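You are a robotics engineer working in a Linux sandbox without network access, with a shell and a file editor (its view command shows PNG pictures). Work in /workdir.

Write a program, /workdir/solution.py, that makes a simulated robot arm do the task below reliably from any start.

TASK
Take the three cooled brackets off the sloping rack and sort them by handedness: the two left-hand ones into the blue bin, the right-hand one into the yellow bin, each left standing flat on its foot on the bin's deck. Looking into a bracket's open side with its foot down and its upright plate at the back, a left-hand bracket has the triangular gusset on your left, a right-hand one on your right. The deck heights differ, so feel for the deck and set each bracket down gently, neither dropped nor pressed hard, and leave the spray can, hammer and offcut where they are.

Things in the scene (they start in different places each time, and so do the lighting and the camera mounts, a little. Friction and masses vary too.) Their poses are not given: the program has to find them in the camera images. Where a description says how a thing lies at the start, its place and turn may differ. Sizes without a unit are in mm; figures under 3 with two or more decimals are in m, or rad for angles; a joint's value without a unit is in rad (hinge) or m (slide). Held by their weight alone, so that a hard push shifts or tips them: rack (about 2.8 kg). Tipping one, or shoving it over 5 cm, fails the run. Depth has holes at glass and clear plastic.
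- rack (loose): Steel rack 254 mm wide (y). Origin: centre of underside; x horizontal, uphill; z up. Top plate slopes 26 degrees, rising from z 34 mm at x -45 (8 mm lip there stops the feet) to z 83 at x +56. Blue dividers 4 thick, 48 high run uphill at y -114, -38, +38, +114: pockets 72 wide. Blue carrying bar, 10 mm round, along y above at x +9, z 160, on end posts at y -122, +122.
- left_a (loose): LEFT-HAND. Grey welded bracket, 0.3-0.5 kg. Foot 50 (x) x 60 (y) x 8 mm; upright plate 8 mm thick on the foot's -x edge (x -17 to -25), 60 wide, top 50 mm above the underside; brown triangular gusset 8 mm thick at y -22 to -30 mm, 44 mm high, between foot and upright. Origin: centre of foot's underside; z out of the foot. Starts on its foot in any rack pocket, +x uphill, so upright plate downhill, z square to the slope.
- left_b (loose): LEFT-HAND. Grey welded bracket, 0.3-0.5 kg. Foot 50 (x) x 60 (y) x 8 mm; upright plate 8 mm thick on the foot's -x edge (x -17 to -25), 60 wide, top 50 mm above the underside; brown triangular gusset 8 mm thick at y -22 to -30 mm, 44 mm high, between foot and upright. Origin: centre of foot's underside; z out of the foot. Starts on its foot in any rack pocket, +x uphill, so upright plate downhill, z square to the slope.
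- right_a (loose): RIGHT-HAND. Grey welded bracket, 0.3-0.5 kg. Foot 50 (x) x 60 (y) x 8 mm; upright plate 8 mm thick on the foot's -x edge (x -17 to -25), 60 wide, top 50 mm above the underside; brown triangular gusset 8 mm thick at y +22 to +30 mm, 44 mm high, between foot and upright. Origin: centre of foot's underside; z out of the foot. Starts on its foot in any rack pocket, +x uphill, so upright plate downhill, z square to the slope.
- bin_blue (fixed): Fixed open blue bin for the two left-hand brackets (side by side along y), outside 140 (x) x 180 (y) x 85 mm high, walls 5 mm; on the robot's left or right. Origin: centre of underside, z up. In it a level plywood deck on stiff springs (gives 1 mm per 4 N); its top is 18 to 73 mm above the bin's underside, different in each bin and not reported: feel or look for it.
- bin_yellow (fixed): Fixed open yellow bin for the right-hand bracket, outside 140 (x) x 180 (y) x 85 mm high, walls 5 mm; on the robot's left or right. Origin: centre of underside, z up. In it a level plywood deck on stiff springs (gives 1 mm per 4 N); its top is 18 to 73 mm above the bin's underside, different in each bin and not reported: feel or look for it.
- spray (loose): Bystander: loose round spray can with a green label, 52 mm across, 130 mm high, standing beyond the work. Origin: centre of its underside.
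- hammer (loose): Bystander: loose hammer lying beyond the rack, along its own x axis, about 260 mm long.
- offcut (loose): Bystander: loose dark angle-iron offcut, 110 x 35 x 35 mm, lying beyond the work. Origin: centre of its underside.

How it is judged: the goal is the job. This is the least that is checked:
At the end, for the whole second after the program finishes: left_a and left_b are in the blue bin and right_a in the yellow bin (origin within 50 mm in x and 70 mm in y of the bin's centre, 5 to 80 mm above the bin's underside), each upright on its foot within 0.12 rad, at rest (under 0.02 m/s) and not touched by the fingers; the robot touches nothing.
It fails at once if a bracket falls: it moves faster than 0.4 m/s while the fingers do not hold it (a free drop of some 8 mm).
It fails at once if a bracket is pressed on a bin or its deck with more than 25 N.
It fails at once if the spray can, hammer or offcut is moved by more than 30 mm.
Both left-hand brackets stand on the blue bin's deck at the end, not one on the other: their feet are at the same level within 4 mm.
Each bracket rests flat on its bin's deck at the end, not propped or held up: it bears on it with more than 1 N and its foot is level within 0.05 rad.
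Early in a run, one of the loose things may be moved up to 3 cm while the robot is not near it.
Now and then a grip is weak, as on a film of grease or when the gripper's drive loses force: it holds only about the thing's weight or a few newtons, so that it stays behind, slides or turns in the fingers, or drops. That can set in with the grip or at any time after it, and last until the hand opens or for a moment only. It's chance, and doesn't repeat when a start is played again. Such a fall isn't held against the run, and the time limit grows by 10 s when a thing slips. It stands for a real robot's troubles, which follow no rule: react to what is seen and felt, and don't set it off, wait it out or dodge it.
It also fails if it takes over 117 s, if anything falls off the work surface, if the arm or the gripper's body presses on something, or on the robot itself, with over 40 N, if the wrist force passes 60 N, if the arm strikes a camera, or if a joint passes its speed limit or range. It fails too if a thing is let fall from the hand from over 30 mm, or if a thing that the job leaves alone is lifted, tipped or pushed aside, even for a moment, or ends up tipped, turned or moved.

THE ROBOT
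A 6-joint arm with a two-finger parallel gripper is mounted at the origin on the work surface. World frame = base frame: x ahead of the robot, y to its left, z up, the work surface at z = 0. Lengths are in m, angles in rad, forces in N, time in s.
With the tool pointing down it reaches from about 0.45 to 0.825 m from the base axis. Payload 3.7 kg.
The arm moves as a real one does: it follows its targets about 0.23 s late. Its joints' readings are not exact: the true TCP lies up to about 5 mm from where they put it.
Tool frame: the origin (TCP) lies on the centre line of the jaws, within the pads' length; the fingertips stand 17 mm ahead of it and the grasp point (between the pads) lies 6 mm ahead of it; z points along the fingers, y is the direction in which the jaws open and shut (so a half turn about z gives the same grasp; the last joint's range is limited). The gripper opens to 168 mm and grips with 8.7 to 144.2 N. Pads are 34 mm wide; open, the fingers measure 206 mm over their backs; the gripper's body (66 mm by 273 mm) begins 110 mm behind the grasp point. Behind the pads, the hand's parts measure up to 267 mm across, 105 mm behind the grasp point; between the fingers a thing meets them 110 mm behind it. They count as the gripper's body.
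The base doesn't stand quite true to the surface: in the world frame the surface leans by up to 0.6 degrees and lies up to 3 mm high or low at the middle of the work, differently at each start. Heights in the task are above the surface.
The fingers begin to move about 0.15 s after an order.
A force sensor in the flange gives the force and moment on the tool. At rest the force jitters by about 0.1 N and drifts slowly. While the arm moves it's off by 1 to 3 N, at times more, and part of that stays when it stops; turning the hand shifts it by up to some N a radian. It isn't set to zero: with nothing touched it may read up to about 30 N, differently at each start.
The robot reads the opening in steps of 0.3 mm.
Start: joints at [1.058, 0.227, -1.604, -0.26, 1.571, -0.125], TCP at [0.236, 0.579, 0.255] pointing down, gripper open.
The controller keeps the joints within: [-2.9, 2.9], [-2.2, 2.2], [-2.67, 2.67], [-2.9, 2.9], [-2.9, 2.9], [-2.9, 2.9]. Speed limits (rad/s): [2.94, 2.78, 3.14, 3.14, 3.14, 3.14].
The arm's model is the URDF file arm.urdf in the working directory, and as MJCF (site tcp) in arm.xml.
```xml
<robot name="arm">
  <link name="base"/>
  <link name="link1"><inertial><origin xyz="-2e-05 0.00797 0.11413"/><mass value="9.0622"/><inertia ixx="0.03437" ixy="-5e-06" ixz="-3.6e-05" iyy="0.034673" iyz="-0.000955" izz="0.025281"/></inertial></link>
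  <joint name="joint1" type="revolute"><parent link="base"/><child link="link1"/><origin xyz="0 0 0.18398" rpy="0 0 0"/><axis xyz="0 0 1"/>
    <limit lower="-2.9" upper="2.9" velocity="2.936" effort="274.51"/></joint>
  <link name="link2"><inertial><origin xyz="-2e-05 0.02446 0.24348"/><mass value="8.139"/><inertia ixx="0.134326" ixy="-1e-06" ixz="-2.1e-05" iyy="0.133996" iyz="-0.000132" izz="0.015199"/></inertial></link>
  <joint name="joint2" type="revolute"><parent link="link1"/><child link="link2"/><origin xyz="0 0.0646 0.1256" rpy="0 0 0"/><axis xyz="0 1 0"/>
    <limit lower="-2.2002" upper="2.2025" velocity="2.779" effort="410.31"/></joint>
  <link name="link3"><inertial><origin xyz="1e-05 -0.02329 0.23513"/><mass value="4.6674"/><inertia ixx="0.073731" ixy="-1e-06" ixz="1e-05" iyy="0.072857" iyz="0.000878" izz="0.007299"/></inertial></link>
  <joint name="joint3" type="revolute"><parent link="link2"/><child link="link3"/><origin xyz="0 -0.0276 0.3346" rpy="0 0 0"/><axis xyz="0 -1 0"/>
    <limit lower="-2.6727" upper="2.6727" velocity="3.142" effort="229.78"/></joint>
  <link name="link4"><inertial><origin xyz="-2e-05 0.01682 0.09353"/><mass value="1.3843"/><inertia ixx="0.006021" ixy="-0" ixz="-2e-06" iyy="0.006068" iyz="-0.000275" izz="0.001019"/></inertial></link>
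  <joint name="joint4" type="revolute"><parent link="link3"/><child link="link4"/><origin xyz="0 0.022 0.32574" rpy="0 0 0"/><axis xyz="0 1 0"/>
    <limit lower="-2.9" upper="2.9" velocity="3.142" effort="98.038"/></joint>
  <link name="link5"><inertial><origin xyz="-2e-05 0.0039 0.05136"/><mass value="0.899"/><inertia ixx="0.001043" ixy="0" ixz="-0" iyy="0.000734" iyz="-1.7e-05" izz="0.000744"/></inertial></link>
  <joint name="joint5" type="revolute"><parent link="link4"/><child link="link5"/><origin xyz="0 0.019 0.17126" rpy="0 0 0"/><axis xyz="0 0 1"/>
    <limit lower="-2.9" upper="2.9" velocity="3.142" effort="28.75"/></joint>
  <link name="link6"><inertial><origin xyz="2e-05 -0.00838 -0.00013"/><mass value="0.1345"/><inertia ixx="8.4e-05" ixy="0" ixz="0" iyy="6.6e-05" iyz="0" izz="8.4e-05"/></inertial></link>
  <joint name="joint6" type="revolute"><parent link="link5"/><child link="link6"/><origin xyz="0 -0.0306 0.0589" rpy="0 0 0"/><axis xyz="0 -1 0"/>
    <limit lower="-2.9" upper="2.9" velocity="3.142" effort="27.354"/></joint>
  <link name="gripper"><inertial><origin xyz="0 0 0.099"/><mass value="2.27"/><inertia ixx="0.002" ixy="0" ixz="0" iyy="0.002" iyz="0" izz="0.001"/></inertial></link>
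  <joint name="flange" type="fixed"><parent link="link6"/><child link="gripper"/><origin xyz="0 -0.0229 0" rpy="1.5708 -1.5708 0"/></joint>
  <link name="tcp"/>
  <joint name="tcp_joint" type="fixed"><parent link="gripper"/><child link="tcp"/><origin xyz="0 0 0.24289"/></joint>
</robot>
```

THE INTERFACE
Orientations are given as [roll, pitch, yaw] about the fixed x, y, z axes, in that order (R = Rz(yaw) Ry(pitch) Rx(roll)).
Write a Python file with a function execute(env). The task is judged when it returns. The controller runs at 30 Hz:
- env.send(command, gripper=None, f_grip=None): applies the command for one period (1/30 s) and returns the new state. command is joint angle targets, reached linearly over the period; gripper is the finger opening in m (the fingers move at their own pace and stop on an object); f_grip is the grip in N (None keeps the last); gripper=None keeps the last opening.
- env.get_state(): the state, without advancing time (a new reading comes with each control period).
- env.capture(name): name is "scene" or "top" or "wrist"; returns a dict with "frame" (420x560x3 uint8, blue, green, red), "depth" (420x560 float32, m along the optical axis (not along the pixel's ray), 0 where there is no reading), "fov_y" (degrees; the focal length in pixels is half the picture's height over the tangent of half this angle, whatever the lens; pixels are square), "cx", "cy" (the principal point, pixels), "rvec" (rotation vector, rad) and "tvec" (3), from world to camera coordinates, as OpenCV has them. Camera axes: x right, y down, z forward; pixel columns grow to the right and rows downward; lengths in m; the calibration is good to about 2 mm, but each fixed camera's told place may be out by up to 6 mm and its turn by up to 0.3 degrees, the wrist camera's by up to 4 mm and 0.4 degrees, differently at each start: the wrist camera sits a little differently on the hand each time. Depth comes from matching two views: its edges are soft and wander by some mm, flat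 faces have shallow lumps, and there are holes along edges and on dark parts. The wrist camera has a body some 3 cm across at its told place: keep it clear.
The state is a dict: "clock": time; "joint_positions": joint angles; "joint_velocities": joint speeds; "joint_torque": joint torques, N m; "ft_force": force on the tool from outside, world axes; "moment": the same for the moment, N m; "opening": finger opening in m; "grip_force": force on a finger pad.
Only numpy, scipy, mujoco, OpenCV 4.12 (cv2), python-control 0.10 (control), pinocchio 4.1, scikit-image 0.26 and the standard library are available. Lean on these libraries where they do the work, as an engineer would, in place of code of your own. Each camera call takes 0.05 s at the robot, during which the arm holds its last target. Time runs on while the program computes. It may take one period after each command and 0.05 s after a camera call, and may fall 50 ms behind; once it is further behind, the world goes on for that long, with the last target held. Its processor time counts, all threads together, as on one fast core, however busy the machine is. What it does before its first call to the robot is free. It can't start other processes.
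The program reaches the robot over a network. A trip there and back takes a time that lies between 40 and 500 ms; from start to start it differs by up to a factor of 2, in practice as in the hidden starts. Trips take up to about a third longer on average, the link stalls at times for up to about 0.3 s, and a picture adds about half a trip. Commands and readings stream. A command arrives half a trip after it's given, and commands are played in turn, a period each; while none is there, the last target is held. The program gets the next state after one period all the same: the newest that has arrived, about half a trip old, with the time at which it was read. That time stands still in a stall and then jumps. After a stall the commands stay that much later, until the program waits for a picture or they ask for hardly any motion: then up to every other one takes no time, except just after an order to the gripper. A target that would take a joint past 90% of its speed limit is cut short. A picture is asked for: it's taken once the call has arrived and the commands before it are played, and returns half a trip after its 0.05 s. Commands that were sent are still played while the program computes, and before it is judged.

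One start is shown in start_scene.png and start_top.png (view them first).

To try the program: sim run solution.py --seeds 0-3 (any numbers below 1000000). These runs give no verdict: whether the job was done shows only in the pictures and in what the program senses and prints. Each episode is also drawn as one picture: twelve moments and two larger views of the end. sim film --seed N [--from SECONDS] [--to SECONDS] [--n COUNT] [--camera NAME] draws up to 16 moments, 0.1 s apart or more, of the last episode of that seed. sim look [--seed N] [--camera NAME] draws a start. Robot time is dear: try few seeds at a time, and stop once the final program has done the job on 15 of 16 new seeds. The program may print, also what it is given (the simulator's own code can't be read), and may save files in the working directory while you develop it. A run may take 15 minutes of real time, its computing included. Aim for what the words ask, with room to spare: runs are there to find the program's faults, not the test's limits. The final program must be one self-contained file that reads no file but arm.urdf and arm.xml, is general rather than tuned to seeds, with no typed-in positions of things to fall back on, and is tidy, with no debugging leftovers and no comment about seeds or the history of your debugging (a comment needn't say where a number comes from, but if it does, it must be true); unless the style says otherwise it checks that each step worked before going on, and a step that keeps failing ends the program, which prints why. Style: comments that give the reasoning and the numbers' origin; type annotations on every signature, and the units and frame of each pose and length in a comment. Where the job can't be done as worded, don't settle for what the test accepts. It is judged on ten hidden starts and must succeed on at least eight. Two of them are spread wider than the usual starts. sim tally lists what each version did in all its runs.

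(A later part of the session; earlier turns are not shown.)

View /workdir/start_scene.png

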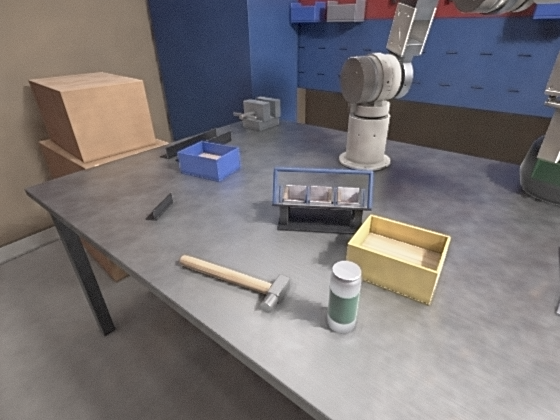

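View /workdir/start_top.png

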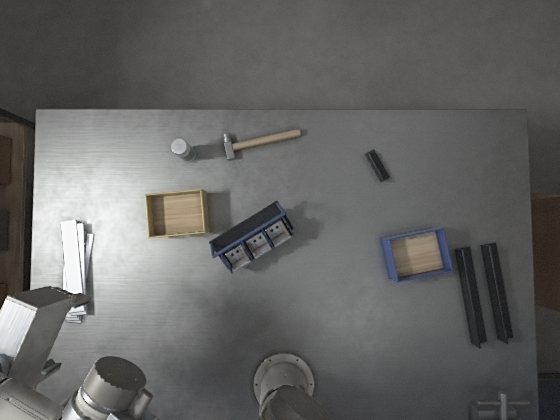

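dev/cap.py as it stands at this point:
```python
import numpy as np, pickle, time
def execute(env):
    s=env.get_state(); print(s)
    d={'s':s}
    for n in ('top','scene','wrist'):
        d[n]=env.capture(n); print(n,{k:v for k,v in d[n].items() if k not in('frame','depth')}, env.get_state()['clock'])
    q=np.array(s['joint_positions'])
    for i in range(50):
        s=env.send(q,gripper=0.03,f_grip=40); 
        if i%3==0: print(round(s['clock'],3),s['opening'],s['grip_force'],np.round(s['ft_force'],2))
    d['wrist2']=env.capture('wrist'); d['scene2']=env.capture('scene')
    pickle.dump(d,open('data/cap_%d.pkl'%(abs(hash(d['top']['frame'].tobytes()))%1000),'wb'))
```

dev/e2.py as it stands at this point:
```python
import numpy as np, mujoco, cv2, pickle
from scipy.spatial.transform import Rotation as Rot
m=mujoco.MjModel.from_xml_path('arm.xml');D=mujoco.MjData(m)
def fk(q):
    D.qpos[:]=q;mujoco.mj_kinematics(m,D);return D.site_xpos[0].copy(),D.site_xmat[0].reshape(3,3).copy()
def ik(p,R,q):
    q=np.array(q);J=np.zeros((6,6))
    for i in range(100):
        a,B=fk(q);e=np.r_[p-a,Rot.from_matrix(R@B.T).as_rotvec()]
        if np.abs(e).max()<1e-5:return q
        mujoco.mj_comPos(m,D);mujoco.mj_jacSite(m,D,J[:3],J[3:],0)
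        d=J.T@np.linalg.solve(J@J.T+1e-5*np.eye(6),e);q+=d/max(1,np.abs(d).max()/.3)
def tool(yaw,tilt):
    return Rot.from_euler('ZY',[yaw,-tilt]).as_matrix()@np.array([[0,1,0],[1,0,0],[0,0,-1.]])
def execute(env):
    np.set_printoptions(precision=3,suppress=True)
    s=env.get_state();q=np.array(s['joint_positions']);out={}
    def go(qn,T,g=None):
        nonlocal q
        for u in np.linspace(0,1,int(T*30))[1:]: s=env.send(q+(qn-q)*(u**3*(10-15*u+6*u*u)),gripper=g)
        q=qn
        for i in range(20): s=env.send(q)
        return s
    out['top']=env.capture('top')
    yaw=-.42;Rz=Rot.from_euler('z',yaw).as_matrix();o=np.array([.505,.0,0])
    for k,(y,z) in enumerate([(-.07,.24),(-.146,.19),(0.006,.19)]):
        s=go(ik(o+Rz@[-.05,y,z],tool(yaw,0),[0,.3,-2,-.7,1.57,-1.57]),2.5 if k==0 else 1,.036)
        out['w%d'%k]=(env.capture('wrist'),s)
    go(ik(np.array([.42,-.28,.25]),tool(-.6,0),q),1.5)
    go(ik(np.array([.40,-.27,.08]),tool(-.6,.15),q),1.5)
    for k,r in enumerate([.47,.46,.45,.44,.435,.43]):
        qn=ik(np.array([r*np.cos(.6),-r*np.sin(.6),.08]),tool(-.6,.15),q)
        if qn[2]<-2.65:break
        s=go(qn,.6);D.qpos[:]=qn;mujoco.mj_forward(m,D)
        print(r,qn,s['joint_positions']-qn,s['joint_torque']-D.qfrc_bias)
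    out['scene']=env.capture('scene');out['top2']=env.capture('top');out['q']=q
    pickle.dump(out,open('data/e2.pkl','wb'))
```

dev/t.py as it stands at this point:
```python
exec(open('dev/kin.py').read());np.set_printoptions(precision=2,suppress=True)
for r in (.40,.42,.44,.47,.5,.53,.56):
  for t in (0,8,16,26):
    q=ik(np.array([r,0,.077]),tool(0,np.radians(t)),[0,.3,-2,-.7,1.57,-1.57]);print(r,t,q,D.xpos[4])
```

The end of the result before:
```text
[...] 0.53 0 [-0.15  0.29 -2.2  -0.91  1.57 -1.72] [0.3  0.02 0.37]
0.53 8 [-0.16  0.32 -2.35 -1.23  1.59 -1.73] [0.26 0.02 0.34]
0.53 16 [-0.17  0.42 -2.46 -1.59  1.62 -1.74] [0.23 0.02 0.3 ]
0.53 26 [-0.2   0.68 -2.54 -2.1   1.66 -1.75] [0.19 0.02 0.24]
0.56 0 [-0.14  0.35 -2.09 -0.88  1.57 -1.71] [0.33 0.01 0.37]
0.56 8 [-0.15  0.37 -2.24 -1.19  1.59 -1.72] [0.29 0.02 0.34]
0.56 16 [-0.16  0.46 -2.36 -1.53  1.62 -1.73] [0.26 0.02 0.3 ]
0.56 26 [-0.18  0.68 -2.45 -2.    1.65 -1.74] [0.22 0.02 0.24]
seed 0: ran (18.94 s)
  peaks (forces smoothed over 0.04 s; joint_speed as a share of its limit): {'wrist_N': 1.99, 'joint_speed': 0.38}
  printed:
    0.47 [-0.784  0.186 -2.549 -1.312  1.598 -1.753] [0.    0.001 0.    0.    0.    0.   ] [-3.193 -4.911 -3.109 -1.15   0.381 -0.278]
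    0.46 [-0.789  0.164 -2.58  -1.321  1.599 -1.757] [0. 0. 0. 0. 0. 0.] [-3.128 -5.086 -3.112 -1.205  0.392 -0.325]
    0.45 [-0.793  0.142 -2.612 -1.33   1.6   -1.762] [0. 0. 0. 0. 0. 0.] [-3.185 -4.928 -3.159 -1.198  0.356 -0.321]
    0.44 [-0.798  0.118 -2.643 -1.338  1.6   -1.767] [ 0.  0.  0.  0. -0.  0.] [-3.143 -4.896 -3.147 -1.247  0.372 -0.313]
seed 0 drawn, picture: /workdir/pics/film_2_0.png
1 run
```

```bash
cd /workdir; cat > dev/vis.py <<'E'
import pickle,glob,cv2,numpy as np
np.set_printoptions(precision=4,suppress=True,linewidth=150)
def dv(x,lo,hi):
    o=cv2.applyColorMap(np.clip((x-lo)/(hi-lo)*255,0,255).astype('u1'),cv2.COLORMAP_TURBO);o[x==0]=0;return o
def cloud(c):
    h,w=c['depth'].shape;f=h/2/np.tan(np.radians(c['fov_y'])/2);v,u=np.mgrid[:h,:w];z=c['depth']
    P=np.stack([(u-c['cx'])/f*z,(v-c['cy'])/f*z,z],-1);Rc=cv2.Rodrigues(c['rvec'])[0]
    return (P-c['tvec'])@Rc
def plot(P,C,a,b,lo,hi,s):
    im=np.full((int((hi[1]-lo[1])*s),int((hi[0]-lo[0])*s),3),255,'u1')
    for g in np.arange(-1,1,.01):
        cv2.line(im,(int((g-lo[0])*s),0),(int((g-lo[0])*s),9999),(0,0,255) if abs(g)<1e-6 else (220,220,220));cv2.line(im,(0,int((g-lo[1])*s)),(9999,int((g-lo[1])*s)),(0,0,255) if abs(g)<1e-6 else (220,220,220))
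    for q,c in zip(P,C): cv2.circle(im,(int((q[a]-lo[0])*s),int((q[b]-lo[1])*s)),1,c.tolist(),-1)
    return im
E
cat > dev/t.py <<'E'
exec(open('dev/vis.py').read())
d=pickle.load(open('data/e2.pkl','rb'))
W=[d['w%d'%i][0] for i in range(3)]
def h(c):
    z=cloud(c)[...,2]+1;z[c['depth']==0]=0;return dv(z,1,1.17)
cv2.imwrite('m.png',np.vstack([np.hstack([w['frame'] for w in W]),np.hstack([h(w) for w in W]),np.hstack([d['scene']['frame'],d['top2']['frame'],cv2.resize(h(d['top'])[170:310,190:377],(560,420),interpolation=0)])]))
E
python3 dev/t.py
```

View /workdir/m.png

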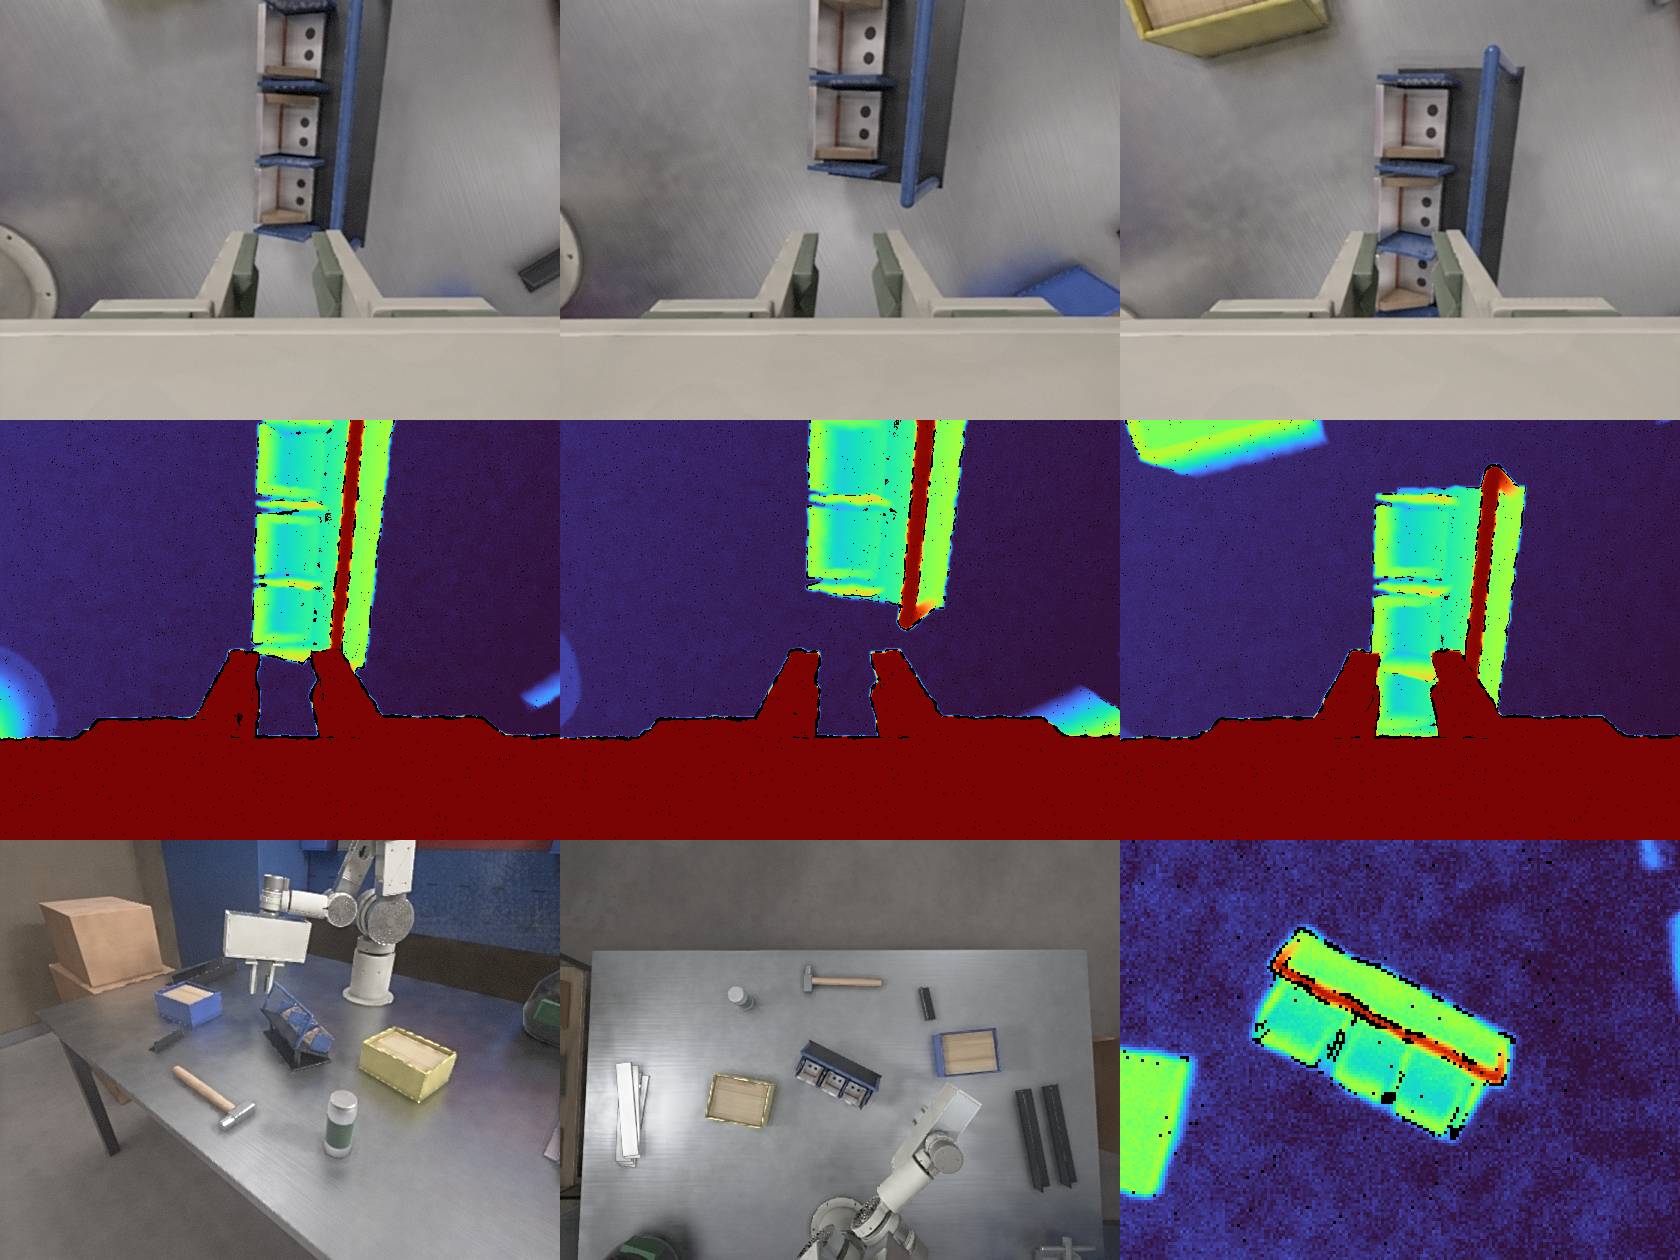

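```bash
cd /workdir; cat > dev/t.py <<'E'
exec(open('dev/vis.py').read())
from scipy.spatial.transform import Rotation as Rot
d=pickle.load(open('data/e2.pkl','rb'))
c=d['w2'][0];W=cloud(c);ok=(c['depth']>.22)
b=W[ok&(W[...,2]>.15)&(W[...,2]<.175)&(np.arange(420)[:,None]<220)];m=b.mean(0);v=np.linalg.svd(b-m,full_matrices=False)[2][0];v*=np.sign(v[1]);yaw=np.arctan2(v[1],v[0])-np.pi/2;print(m,yaw)
P=(W-[m[0],m[1],0])@Rot.from_euler('z',yaw).as_matrix()+[.009,0,0];P[...,2]*=-1
k=ok&(P[...,2]<-.02)&(P[...,2]>-.17)&(abs(P[...,0])<.09)&(P[...,1]>-.03)
B=P*[1,1,-1];B=(B-[-.0225,0,.045])@Rot.from_euler('y',-26,degrees=True).as_matrix();B[...,2]*=-1
C=c['frame']
cv2.imwrite('m.png',np.vstack([np.hstack([plot(B[k],C[k],0,2,(-.05,-.1),(.09,.02),5000),plot(B[k&(B[...,0]<.03)],C[k&(B[...,0]<.03)],1,2,(-.05,-.1),(.09,.02),5000)]),np.hstack([plot(B[k],C[k],0,1,(-.05,-.04),(.09,.08),5000),cv2.resize(C[60:240,220:430],(700,600),interpolation=cv2.INTER_CUBIC)])]))
E
python3 dev/t.py
```

View /workdir/m.png

```text
[0.5282 0.0527 0.1653] -0.5063103282755033
```

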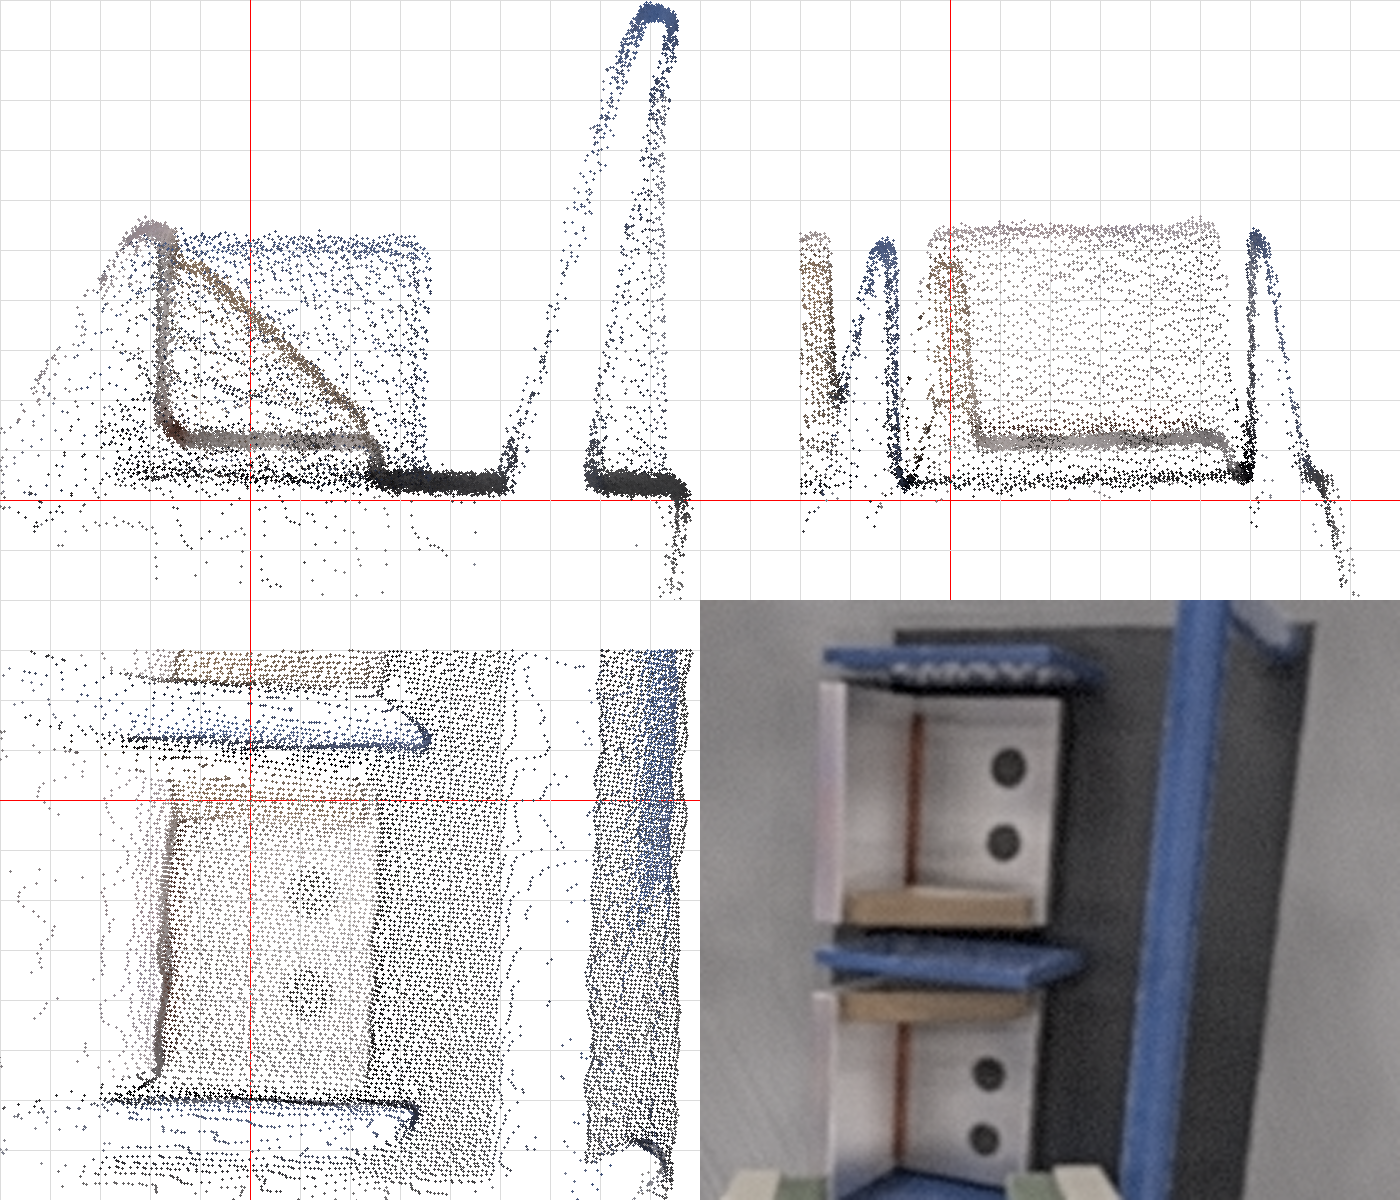

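```bash
cd /workdir; cat > dev/cap.py <<'E'
import pickle,glob
def execute(env):
    d={'s':env.get_state()}
    for n in ('top','wrist'): d[n]=env.capture(n)
    pickle.dump(d,open('data/st_%d.pkl'%(int(d['top']['frame'].sum())%100000),'wb'))
    print(int(d['top']['frame'].sum())%100000,env.get_state()['clock'])
E
sim run dev/cap.py --seeds 1-10 | grep -v -e peaks -e drawn -e printed
cat > dev/t.py <<'E'
exec(open('dev/vis.py').read());exec(open('dev/kin.py').read())
d=pickle.load(open('data/e2.pkl','rb'))
def mount(c,s):
    p,R=fk(s['joint_positions']);Rc=cv2.Rodrigues(c['rvec'])[0].T;pc=-Rc@c['tvec'];return R.T@(pc-p)*1e3,Rot.from_matrix(R.T@Rc).as_rotvec(),p,R
for i in range(3):print(mount(*d['w%d'%i])[:2])
ims=[]
for f in sorted(glob.glob('data/st_*'))+glob.glob('data/cap*'):
  d=pickle.load(open(f,'rb'))
  for key in ('wrist','wrist2'):
    if key not in d: continue
    c=d[key];t,_,p,R=mount(c,d['s']);P=((cloud(c)-p)@R)[c['depth']>0]*1e3;x,y,z=P.T;w=84 if key=='wrist' else 15
    a=abs(y)-w
    ys=[np.median(y[(s*y>0)&(abs(a)<7)&(abs(x)<9)&(z>-35)&(z<5)]) for s in(1,-1)]
    a=abs(y-np.mean(ys))-w
    xs=np.median(x[(a>3)&(a<15)&(x>8)&(x<26)&(z>-35)&(z<0)])
    zs=np.median(z[(a>2)&(a<6)&(abs(x-xs+14)<8)&(z>-58)&(z<-38)])
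    print(f,t,np.array([xs,np.mean(ys),zs,ys[0]-ys[1]]),np.array([xs,np.mean(ys),zs])-t)
  z=cloud(d['top'])[...,2]+1;z[d['top']['depth']==0]=0;ims.append(dv(z,1,1.17)[100:330,60:500])
ims.append(ims[0]);cv2.imwrite('m.png',np.vstack([np.hstack(ims[i:i+3]) for i in(0,3,6,9)]))
E
python3 dev/t.py
```

View /workdir/m.png

```text
seed 1: ran (1.83 s)
    62185 0.4333
seed 2: ran (1.93 s)
    68440 0.55
seed 3: ran (1.93 s)
    98551 0.5333
seed 4: ran (2.35 s)
    11411 0.9
seed 5: ran (2.28 s)
    19247 0.8667
seed 6: ran (2.01 s)
    76286 0.6083
seed 7: ran (2.23 s)
    53732 0.7917
seed 8: ran (2.12 s)
    7204 0.6917
seed 9: ran (1.93 s)
    21139 0.5583
seed 10: ran (2.2 s)
    75251 0.775
10 run
(array([  84.57  ,   -1.9804, -202.061 ]), array([-0.2004, -0.201 ,  1.5622]))
(array([  84.7418,   -2.0694, -201.7936]), array([-0.2   , -0.2014,  1.5619]))
(array([  85.9474,   -2.3506, -201.7422]), array([-0.2   , -0.2016,  1.5606]))
data/st_11411.pkl [  85.1172   -2.0957 -202.0171] [ 16.8499   0.0495 -43.4145 173.8866] [-68.2673   2.1452 158.6027]
data/st_19247.pkl [  85.1178   -2.0908 -201.9949] [ 18.4376   0.8129 -43.8376 174.5343] [-66.6802   2.9037 158.1574]
data/st_21139.pkl [  85.1153   -2.092  -201.9967] [ 16.3276   1.5429 -47.0114 174.0189] [-68.7878   3.6349 154.9853]
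data/st_53732.pkl [  85.118    -2.102  -202.0132] [ 15.1267  -1.1319 -45.2151 176.0601] [-69.9914   0.9701 156.798 ]
data/st_62185.pkl [  85.1165   -2.0956 -202.0145] [ 14.2947  -2.5503 -46.0721 174.1909] [-70.8217  -0.4547 155.9424]
data/st_68440.pkl [  85.1142   -2.092  -202.016 ] [ 12.5922   0.4735 -44.3581 175.9632] [-72.522    2.5655 157.6579]
data/st_7204.pkl [  85.1274   -2.095  -202.0274] [ 14.4126  -1.422  -45.5394 175.1245] [-70.7149   0.6731 156.488 ]
data/st_75251.pkl [  85.1179   -2.0926 -202.0075] [ 13.1842  -2.1147 -42.9014 175.3152] [-71.9337  -0.0221 159.1061]
data/st_76286.pkl [  85.1212   -2.1004 -201.9949] [ 15.3601   0.9321 -46.4796 175.2613] [-69.7611   3.0326 155.5153]
data/st_98551.pkl [  85.1228   -2.0896 -202.0389] [ 15.6627  -0.0475 -45.8536 175.8044] [-69.4602   2.0421 156.1853]
data/cap_383.pkl [  85.1159   -2.0954 -202.0083] [ 13.545    0.8364 -45.9027 175.3604] [-71.5709   2.9318 156.1056]
data/cap_383.pkl [  85.1159   -2.0954 -202.0084] [ 13.5598   1.0962 -46.7285  34.6331] [-71.5561   3.1916 155.2799]
```

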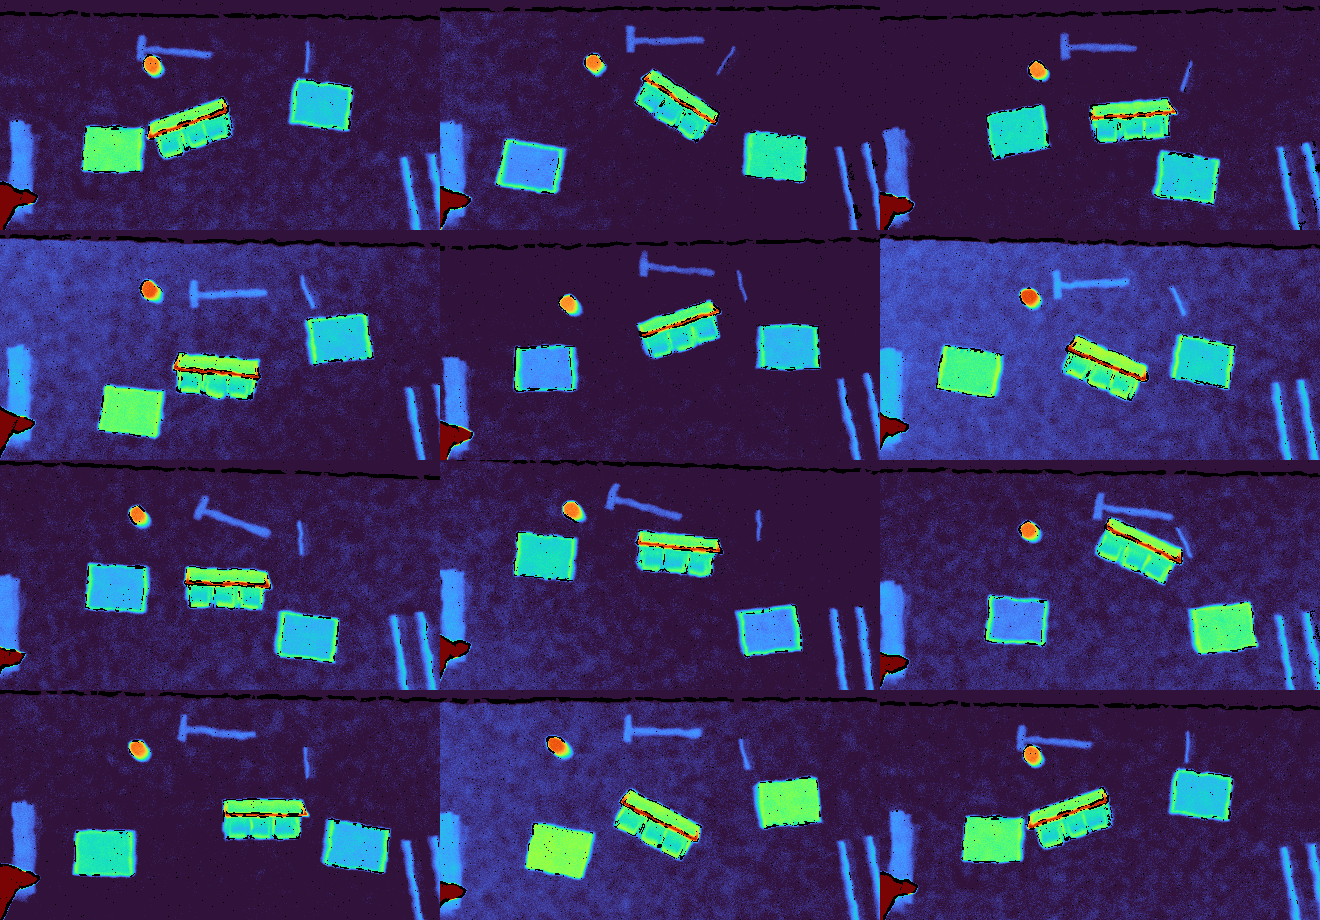

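```bash
cd /workdir; cat > solution.py <<'E'
"""Sort three welded brackets from a sloping rack into two bins by handedness.

The top camera finds the rack and the bins roughly. The wrist camera, calibrated
on the fingers it sees, gives every pose that the hand relies on. Each bracket is
pinched by its upright plate, looked at in the hand, lowered until the deck is
felt, released and looked at again. One that slips is found and picked up anew.

Conventions: lengths in m, angles in rad, forces in N, times in s. A pose is a
4x4 matrix, in the world (base) frame unless its comment names another. Point
sets are (N, 3) arrays. Tool, rack, bin and bracket frames are those of the task.
"""
from __future__ import annotations

import itertools
from dataclasses import dataclass, field
from typing import Any, Callable, Iterator, Sequence

import cv2
import numpy as np
import pinocchio as pin
from scipy import ndimage
from scipy.optimize import least_squares
from scipy.spatial.transform import Rotation

Array = np.ndarray

DT = 1 / 30  # control period, s
LEFT, RIGHT = -1, 1  # handedness, as the sign of the gusset's y in the bracket frame

# Heights of the TCP (world z, m).
SURVEY_Z = 0.29  # the whole rack fits in the wrist picture
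LOOK_Z = 0.205  # the fingertips, 17 mm lower, pass 23 mm over the rack's 165 mm bar
CARRY_Z = 0.225  # a bracket, which hangs up to 35 mm lower, passes the bar likewise

SLOPE = np.radians(26)  # of the rack's top plate
POCKETS = (-0.076, 0.0, 0.076)  # rack y, m: midway between the dividers
RIM_Z = 0.085  # bin frame, m
DECK_STIFFNESS = 4000.0  # N/m
SLOT_Y = 0.039  # bin y, m: two 60 mm feet in 170 mm leave 16-18 mm all round

PINCH_FORCE = 20.0  # N: light, so that a bracket can still turn square between the pads
CARRY_FORCE = 80.0  # N: over 15 times the heaviest bracket's weight
JAW_GAP = 0.008  # m between each open pad and the part
MAX_TRIES = 4  # for each bracket


class Failure(Exception):
    """A step did not work; the message says why."""


# ------------------------------------------------------------------- geometry

def pose(xyz: Sequence[float] = (0, 0, 0), rx: float = 0, ry: float = 0, rz: float = 0) -> Array:
    """Pose with origin xyz (m) and orientation Rz Ry Rx (rad), in any parent frame."""
    return pin.SE3(pin.rpy.rpyToMatrix(rx, ry, rz), np.array(xyz, float)).homogeneous


def inv(T: Array) -> Array:
    return np.linalg.inv(T)


def apply(T: Array, points: Array) -> Array:
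    """Points (m) taken from the frame of pose T into its parent frame."""
    return points @ T[:3, :3].T + T[:3, 3]


def moved(T: Array, offset: Sequence[float]) -> Array:
    """Pose T shifted by offset (m, parent frame)."""
    return pose(offset) @ T


def at_height(T: Array, z: float) -> Array:
    """Pose T shifted to height z (m, parent frame)."""
    return moved(T, (0, 0, z - T[2, 3]))


def about(point: Sequence[float], turn: Array) -> Array:
    """The rotation `turn` (a pose) carried out about a point (m, same frame)."""
    return pose(point) @ turn @ pose(-np.asarray(point))


def yaw_of(T: Array) -> float:
    """Heading (rad) of a pose's x axis."""
    return float(np.arctan2(T[1, 0], T[0, 0]))


def tilt_of(T: Array) -> float:
    """Angle (rad) between a pose's z axis and its parent's."""
    return float(np.arccos(np.clip(T[2, 2], -1, 1)))


def blend(A: Array, B: Array, share: float) -> Array:
    """The pose a share of the way from A to B, along a straight line."""
    T = np.eye(4)
    T[:3, :3] = A[:3, :3] @ pin.exp3(share * pin.log3(A[:3, :3].T @ B[:3, :3]))
    T[:3, 3] = A[:3, 3] + share * (B[:3, 3] - A[:3, 3])
    return T


def hand_down(xyz: Sequence[float], heading: float) -> Array:
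    """Tool pose at xyz (m) pointing down, its x axis (the camera's side) at `heading` (rad)."""
    return pose(xyz, rx=np.pi, rz=heading)


def upright_hand(tool: Array, z: float) -> Array:
    """A tool pose turned the shortest way to point down, at world height z (m)."""
    heading = np.arctan2(tool[1, 0] + tool[0, 1], tool[0, 0] - tool[1, 1])
    return hand_down((tool[0, 3], tool[1, 3], z), heading)


def thin(points: Array, count: int) -> Array:
    """At most `count` of the points, evenly picked."""
    return points[np.linspace(0, len(points) - 1, min(count, len(points))).astype(int)]


@dataclass
class Box:
    """A box between two opposite corners (m), given in `frame` (a pose in its owner's frame)."""
    low: Sequence[float]
    high: Sequence[float]
    frame: Array = field(default_factory=pose)

    def distance(self, points: Array) -> Array:
        """Signed distance (m) of points in the owner's frame: negative inside."""
        local = (points - self.frame[:3, 3]) @ self.frame[:3, :3]
        beyond = np.maximum(self.low - local, local - self.high)
        return np.linalg.norm(np.maximum(beyond, 0), axis=1) + np.minimum(beyond.max(axis=1), 0)

    def fill(self, step: float) -> Array:
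        """Points (m, owner's frame) that fill the box, at most `step` (m) apart."""
        axes = [np.linspace(a, b, int(np.ceil((b - a) / step - 1e-6)) + 1)
                for a, b in zip(self.low, self.high)]
        return apply(self.frame, np.stack(np.meshgrid(*axes), -1).reshape(-1, 3))


def distance(boxes: Sequence[Box], points: Array) -> Array:
    """Signed distance (m) from each point to the nearest box, all in one frame."""
    return np.min([box.distance(points) for box in boxes], axis=0)


# --------------------------------------------------------------------- shapes

# Rack frame. Sizes are the task's, but for the dividers' length and the base
# plate, which were read off wrist pictures. RAMP has its origin at the lip.
RAMP = pose((-0.045, 0, 0.034), ry=-SLOPE)
RACK_BOXES = [
    Box((-0.004, -0.127, -0.012), (0.112, 0.127, 0), RAMP),
    Box((-0.004, -0.127, 0), (0, 0.127, 0.008), RAMP),
    Box((0.004, -0.127, 0.155), (0.014, 0.127, 0.165)),
    Box((-0.050, -0.127, 0), (0.056, 0.127, 0.010)),
    *[Box((0, y - 0.002, 0), (0.060, y + 0.002, 0.048), RAMP) for y in (-0.114, -0.038, 0.038, 0.114)],
    *[Box((0.004, y - 0.005, 0.060), (0.014, y + 0.005, 0.160)) for y in (-0.122, 0.122)],
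]
# Bin frame: the four walls.
BIN_BOXES = [
    *[Box((x - 0.0025, -0.090, 0), (x + 0.0025, 0.090, RIM_Z)) for x in (-0.0675, 0.0675)],
    *[Box((-0.070, y - 0.0025, 0), (0.070, y + 0.0025, RIM_Z)) for y in (-0.0875, 0.0875)],
]
RACK_POINTS = np.vstack([box.fill(0.007) for box in RACK_BOXES])
BIN_POINTS = np.vstack([box.fill(0.008) for box in BIN_BOXES])

# Bracket frame.
FOOT = Box((-0.025, -0.030, 0), (0.025, 0.030, 0.008))
PLATE = Box((-0.025, -0.030, 0), (-0.017, 0.030, 0.050))
ENVELOPE = Box((-0.025, -0.030, 0), (0.025, 0.030, 0.050))
MIDDLE = np.array([-0.005, 0, 0.020])  # roughly the middle of the material, m


def finger_boxes(opening: float) -> list[Box]:
    """The fingers at an opening (m), tool frame. They reach far back, to cover the way in."""
    return [Box((-0.017, y - 0.0095, -0.3), (0.017, y + 0.0095, 0.017))
            for y in (-opening / 2 - 0.0095, opening / 2 + 0.0095)]


def hand_boxes(opening: float) -> list[Box]:
    """Fingers, their carriers, body, camera and wrist at an opening (m), tool frame."""
    reach = opening / 2 + 0.050  # the carriers span 267 mm at an opening of 168 mm
    return finger_boxes(opening) + [
        Box((-0.028, -reach, -0.3), (0.028, reach, -0.092)),
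        Box((-0.033, -0.137, -0.3), (0.033, 0.137, -0.104)),
        Box((0, -0.025, -0.3), (0.110, 0.025, -0.177)),
        Box((-0.060, -0.060, -0.36), (0.060, 0.060, -0.240)),
    ]


class BracketShape:
    """A bracket of one handedness as three convex pieces, in the bracket frame (m)."""

    def __init__(self, hand: int) -> None:
        gusset_y = sorted((0.022 * hand, 0.030 * hand))
        gusset = Box((-0.025, gusset_y[0], 0), (0.025, gusset_y[1], 0.044))
        # Inside a piece, normal . p <= offset for each of its seven planes. The
        # seventh is the gusset's sloping edge, from (x, z) = (-17, 44) to (25, 8) mm;
        # for the foot and the plate it lies a metre away.
        edge = np.array([0.036, 0, 0.042]) / np.hypot(0.036, 0.042)
        self.normals = np.vstack([np.eye(3), -np.eye(3), edge])
        self.offsets = np.array([np.r_[box.high, -np.array(box.low), cut] for box, cut in (
            (FOOT, 1.0), (PLATE, 1.0), (gusset, edge @ (0.025, 0, 0.008)))])
        grid = ENVELOPE.fill(0.002)
        self.solid = grid[self.distance(grid) < 1e-4]
        self.core = thin(grid[self.distance(grid) < -0.0019], 600)

    def distance(self, points: Array) -> Array:
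        """Signed distance (m) of points; exact over the faces, a little short at the edges."""
        return ((points @ self.normals.T)[:, None] - self.offsets).max(axis=2).min(axis=1)

    def residuals(self, points: Array, eyes: Array) -> tuple[Array, Array]:
        """Distance (m) to the surface, and its normal, for H sets of points (H, N, 3).

        A point inside the material is matched only to a face turned towards that
        set's camera position in `eyes` (H, 3): else a fit could settle one plate
        thickness off, on a face that cannot be seen.
        """
        gaps = (points @ self.normals.T)[:, :, None] - self.offsets
        hidden = (eyes @ self.normals.T < 0)[:, None, None]
        gaps = np.where(hidden & (gaps < 0), -1.0, gaps)
        piece = gaps.max(axis=3).argmin(axis=2)
        gaps = np.take_along_axis(gaps, piece[..., None, None], 2)[:, :, 0]
        return gaps.max(axis=2), self.normals[gaps.argmax(axis=2)]


SHAPES = {hand: BracketShape(hand) for hand in (LEFT, RIGHT)}


# ----------------------------------------------------------------- the things

@dataclass(eq=False)
class Bin:
    name: str
    pose: Array
    deck: float  # height of the deck's top in the bin frame, m


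@dataclass(eq=False)
class Bracket:
    hand: int
    pose: Array  # where it was last seen
    placed: bool = False


# --------------------------------------------------------------------- vision

class View:
    """One picture as points in the world frame (m)."""

    def __init__(self, shot: dict[str, Any], correction: Array = pose()) -> None:
        """`correction` is the camera's true pose in the frame of its told pose."""
        told = pin.SE3(cv2.Rodrigues(np.array(shot["rvec"], float))[0],
                       np.array(shot["tvec"], float).ravel()).inverse().homogeneous
        self.camera = told @ correction
        self.frame, self.depth = shot["frame"], shot["depth"]
        self.focal = self.depth.shape[0] / 2 / np.tan(np.radians(shot["fov_y"]) / 2)  # px
        self.centre = np.array([shot["cx"], shot["cy"]])  # px
        rows, cols = np.nonzero(self.depth)
        z = self.depth[rows, cols]
        rays = (np.c_[cols, rows] - self.centre) / self.focal
        self.points = apply(self.camera, np.c_[rays * z[:, None], z])
        self.colours = self.frame[rows, cols]
        # Soft edges leave curtains of false points along the line of sight. They
        # show as surfaces steeper than about 70 degrees: 5.5 widths over 2 pixels.
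        spread = cv2.morphologyEx(self.depth, cv2.MORPH_GRADIENT,
                                  cv2.getStructuringElement(cv2.MORPH_CROSS, (3, 3)))
        self.sharp = spread[rows, cols] < 5.5 * z / self.focal + 0.001

    def near(self, centre: Array, radius: float) -> Array:
        """Trustworthy points within a horizontal radius (m) of a world position (m)."""
        offset = self.points[:, :2] - centre[:2]
        return self.points[self.sharp & (offset[:, 0] ** 2 + offset[:, 1] ** 2 < radius ** 2)]

    def sees_through(self, points: Array) -> float:
        """The share of the world points (m) behind which the camera sees something else."""
        local = apply(inv(self.camera), points)
        cols, rows = np.round(local[:, :2] / local[:, 2:] * self.focal + self.centre).T
        seen = ndimage.map_coordinates(self.depth, [rows, cols], order=0)
        return float(np.mean(seen > local[:, 2] + 0.003))


def fit_plane(points: Array) -> Array:
    """(a, b, c) of the plane z = a x + b y + c (m) on which most of the points lie."""
    points = thin(points, 3000)
    design = np.c_[points[:, :2], np.ones(len(points))]
    plane = np.array([0, 0, np.median(points[:, 2])])
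    for band in (0.012, 0.006, 0.003):
        on = np.abs(design @ plane - points[:, 2]) < band
        plane = np.linalg.lstsq(design[on], points[on, 2], rcond=None)[0]
    return plane


def over_table(view: View, points: Array) -> Array:
    """Heights (m) of world points over the work surface as this view shows it."""
    a, b, c = fit_plane(view.points[np.abs(view.points[:, 2]) < 0.025])
    return points[:, 2] - (a * points[:, 0] + b * points[:, 1] + c)


class HeightMap:
    """Heights over the work surface (m) on a grid of world x and y, from the top camera."""
    CELL = 0.005  # m: a pixel covers 3.4 mm, so that no visible cell stays empty
    CORNER = np.array([0.10, -0.80])  # world x, y (m): the grid spans the arm's reach ahead
    SIZE = (170, 320)

    def __init__(self, view: View) -> None:
        heights = over_table(view, view.points)
        cells = np.round((view.points[:, :2] - self.CORNER) / self.CELL).astype(int)
        # Whatever is higher than 0.19 m or within 0.2 m of the base axis is the robot.
        keep = ((cells >= 0) & (cells < self.SIZE)).all(axis=1) & (heights < 0.19)
        keep &= np.hypot(view.points[:, 0], view.points[:, 1]) > 0.2
        grid = np.zeros(self.SIZE, np.float32)
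        np.maximum.at(grid, tuple(cells[keep].T), heights[keep].astype(np.float32))
        self.grid = cv2.morphologyEx(grid, cv2.MORPH_CLOSE, np.ones((2, 2)), anchor=(-1, -1))
        self.xy = np.moveaxis(np.indices(self.SIZE), 0, -1) * self.CELL + self.CORNER

    def match(self, template: Callable[[Array, Array], Array], ceiling: float,
              taken: Sequence[Array]) -> Array:
        """The pose, heading within 90 degrees of world x, at which a template fits best.

        The template gives heights (m; NaN for any) at x, y (m) in the thing's frame.
        Heights are cut off at `ceiling` (m); places close to the poses `taken` are out.
        """
        grid = np.minimum(self.grid, ceiling)
        u, v = (np.indices((61, 61)) - 30) * self.CELL
        barred = np.zeros(self.SIZE, bool)
        for other in taken:
            barred |= np.linalg.norm(self.xy - other[:2, 3], axis=2) < 0.12
        best = (np.inf, pose())
        for yaw in np.radians(np.arange(-90, 90, 6)):
            wanted = template(u * np.cos(yaw) + v * np.sin(yaw), v * np.cos(yaw) - u * np.sin(yaw))
            mask, wanted = np.isfinite(wanted).astype(np.float32), np.nan_to_num(wanted)
            squares = cv2.filter2D(grid ** 2, -1, mask) - 2 * cv2.filter2D(grid, -1, wanted)
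            error = np.where(barred, np.inf, (squares + np.sum(wanted ** 2)) / np.sum(wanted ** 2))
            cell = np.unravel_index(error.argmin(), self.SIZE)
            if error[cell] < best[0]:
                best = (error[cell], pose((*self.xy[cell], 0), rz=yaw))
        if best[0] > 0.5:  # bare table scores 1
            raise Failure("the top camera does not show the rack and both bins")
        return best[1]


def rack_template(x: Array, y: Array) -> Array:
    """The loaded rack from above: heights (m) at rack x, y (m), with bare table round it."""
    heights = np.where(x > 0, 0.056 + x * np.tan(SLOPE), 0.065)
    heights = np.where(np.abs(x - 0.009) < 0.007, 0.14, heights)
    heights = np.where((x > -0.067) & (x < 0.056) & (np.abs(y) < 0.125), heights, 0)
    return np.where((np.abs(x) < 0.085) & (np.abs(y) < 0.14), heights, np.nan)


BIN_CEILING = 0.016  # m: under the lowest deck, so that a bin is a flat block whatever its deck


def bin_template(x: Array, y: Array) -> Array:
    """A bin from above: heights (m) at bin x, y (m), with bare table round it."""
    outside = np.maximum(np.abs(x) - 0.070, np.abs(y) - 0.090)
    return np.where(outside < 0.002, BIN_CEILING, np.where(outside < 0.022, 0, np.nan))


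def fit_boxes(boxes: Sequence[Box], points: Array, guess: Array,
              scales: Sequence[float]) -> tuple[Array, float]:
    """Shift a level thing and turn it about z until its boxes meet the world points (m).

    `scales` (m) are the falling distances beyond which a point counts as something
    else. Returns the pose and the share of the points that lie on the boxes.
    """
    def shifted(step: Array) -> Array:
        return guess @ pose(step[:3], rz=step[3] / 0.1)  # the turn as an arc at 0.1 m

    def gaps(step: Array) -> Array:
        # The weak pull to the guess holds a direction that a partial view leaves free.
        return np.r_[distance(boxes, apply(inv(shifted(step)), points)), 0.1 * step]

    if len(points) < 200:
        return guess, 0.0
    points, step = thin(points, 500), np.zeros(4)
    for scale in scales:
        step = least_squares(gaps, step, loss="cauchy", f_scale=scale, x_scale=0.01, max_nfev=8).x
    return shifted(step), float(np.mean(np.abs(gaps(step)) < 0.003))


def blueness(colours: Array) -> Array:
    """(blue - red) / (blue + red) of BGR colours, which brightness hardly changes."""
    blue, red = colours[:, 0].astype(float), colours[:, 2].astype(float)
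    return (blue - red) / (blue + red + 10)


def find_bins(view: View, heights: HeightMap, rack: Array) -> dict[int, Bin]:
    """Both bins from the top camera, by the handedness they are for. `rack` is its pose."""
    found: list[tuple[float, Array]] = []
    for _ in range(2):
        place = heights.match(bin_template, BIN_CEILING, [rack] + [p for _, p in found])
        local = apply(inv(place), view.points)
        walls = (distance(BIN_BOXES, local[:, :3]) < 0.005) & (local[:, 2] > 0.03)
        found.append((float(np.mean(blueness(view.colours[walls]))), place))
    (low, yellow), (high, blue) = sorted(found, key=lambda entry: entry[0])
    if not high - low > 0.08:
        raise Failure("cannot tell the blue bin from the yellow one")
    return {LEFT: Bin("blue", blue, RIM_Z), RIGHT: Bin("yellow", yellow, RIM_Z)}


def align(shape: BracketShape, view: View, points: Array, starts: Array,
          scales: Sequence[float]) -> Array:
    """Robust point-to-plane fits of a bracket to world points (m), from many start poses.

    One Gauss-Newton step for each of the `scales` (m), all poses (H, 4, 4) at once.
    """
    poses = starts @ pose(MIDDLE)  # turning about the middle keeps shift and turn apart
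    damping = np.diag([1, 1, 1, 4e-4, 4e-4, 4e-4]) * 0.002 * len(points)  # 4e-4 = (20 mm)^2
    for scale in scales:
        local = (points - poses[:, None, :3, 3]) @ poses[:, :3, :3]
        eyes = ((view.camera[:3, 3] - poses[:, None, :3, 3]) @ poses[:, :3, :3])[:, 0]
        gaps, normals = shape.residuals(local + MIDDLE, eyes)
        jacobian = np.concatenate([normals, np.cross(local, normals)], axis=2)
        weighted = (jacobian / (1 + (gaps[..., None] / scale) ** 2) ** 2).transpose(0, 2, 1)
        step = np.linalg.solve(weighted @ jacobian + damping, weighted @ gaps[..., None])[..., 0]
        steps = np.tile(np.eye(4), (len(poses), 1, 1))
        steps[:, :3, :3], steps[:, :3, 3] = Rotation.from_rotvec(step[:, 3:]).as_matrix(), step[:, :3]
        poses = poses @ steps
    return poses @ pose(-MIDDLE)


@dataclass
class Fit:
    """A bracket's pose and how well a view bears it out."""
    pose: Array
    area: float  # m^2 of the picture, at the bracket's distance, that lies on its surface
    stray: float  # share of the points in its envelope that do not
    hollow: float  # share of its material that the camera sees through

    @property
    def score(self) -> float:
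        return self.area * (1 - self.stray) * (1 - 5 * self.hollow)

    @property
    def good(self) -> bool:
        # A bracket shows 15 to 30 cm^2 in the open and about a third of it in the hand.
        return self.area > 4e-4 and self.stray < 0.25 and self.hollow < 0.06


def fit_bracket(hand: int, view: View, points: Array, starts: Sequence[Array]) -> Fit:
    """The best fit of a bracket to the world points (m), trying each start pose."""
    shape = SHAPES[hand]
    if len(points) < 100:
        return Fit(starts[0], 0.0, 1.0, 1.0)

    def rate(T: Array, sample: Array) -> Fit:
        local = apply(inv(T), sample)
        on = np.abs(shape.distance(local)) < 0.0018
        inside = on | (ENVELOPE.distance(local) < 0.004)
        pixel = (apply(inv(view.camera) @ T, MIDDLE)[2] / view.focal) ** 2  # m^2
        return Fit(T, on.mean() * len(points) * pixel, 1 - on.sum() / max(inside.sum(), 1),
                   view.sees_through(apply(T, shape.core)))

    few, many = thin(points, 150), thin(points, 900)
    rough = align(shape, view, few, np.array(starts), np.geomspace(0.020, 0.004, 9))
    rough = sorted(rough, key=lambda T: -rate(T, few).score)[:5]
    fine = align(shape, view, many, np.array(rough), np.geomspace(0.005, 0.002, 10))
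    return max((rate(T, many) for T in fine), key=lambda fit: fit.score)


def clumps(points: Array) -> list[Array]:
    """World points (m) split into groups that are some 5 mm apart, the largest first."""
    if len(points) == 0:
        return []
    cells = ((points - points.min(axis=0)) / 0.005).astype(int)
    grid = np.zeros(cells.max(axis=0) + 1, bool)
    grid[tuple(cells.T)] = True
    labels = ndimage.label(grid, np.ones((3, 3, 3)))[0][tuple(cells.T)]
    return [points[labels == label] for label in np.argsort(-np.bincount(labels))[:3]
            if np.sum(labels == label) > 200]


# Starts for a bracket in an unknown attitude: each of the 24 ways to lie square
# on a surface, at three headings, so that none of these is over 15 degrees off.
ATTITUDES = [pose(rz=yaw) @ pin.SE3(R, np.zeros(3)).homogeneous @ pose(-MIDDLE)
             for R in Rotation.create_group("O").as_matrix() for yaw in np.radians((0, 30, 60))]


# -------------------------------------------------------------------- the arm

class Kinematics:
    """The arm's model, kept to the branch it starts in (elbow up, wrist outwards)."""
    # Joint bounds, rad. The elbow stops 0.02 short of its range; the others keep
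    # the wrist from folding onto the forearm and away from its singularity.
    LOW = np.array([-2.0, -0.8, -2.65, -2.25, 0.45, -2.85])
    HIGH = np.array([2.0, 1.7, -0.35, 1.0, 2.7, 2.85])

    def __init__(self) -> None:
        self.model = pin.buildModelFromUrdf("arm.urdf")
        self.data = self.model.createData()
        self.tcp = self.model.getFrameId("tcp")

    def forward(self, q: Array) -> Array:
        """Tool pose at joint angles q (rad)."""
        pin.framesForwardKinematics(self.model, self.data, q)
        return self.data.oMf[self.tcp].homogeneous

    def wrist(self, q: Array) -> Array:
        """World position (m) of joint 4, the lowest part of the arm behind the hand."""
        pin.forwardKinematics(self.model, self.data, q)
        return self.data.oMi[4].translation.copy()

    def solve(self, tool: Array, seed: Array | None = None, margin: float = 0.0) -> Array | None:
        """Joint angles (rad) for a tool pose, `margin` (rad) inside the bounds, or None."""
        if seed is None:
            bearing = np.arctan2(tool[1, 3], tool[0, 3]) - 0.15  # the arm's sideways offset
            seed = np.array([bearing, 0.3, -2.0, -0.73, np.pi / 2,
                             bearing - yaw_of(upright_hand(tool, 0))])
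        q, target = seed.copy(), pin.SE3(tool)
        for _ in range(20):
            self.forward(q)
            error = pin.log6(self.data.oMf[self.tcp].actInv(target)).vector
            if error @ error < 1e-10:
                q[5] = (q[5] + np.pi) % (2 * np.pi) - np.pi
                inside = np.all(q > self.LOW + margin) and np.all(q < self.HIGH - margin)
                # Joint 4's housing and the base column take about 0.12 m between them.
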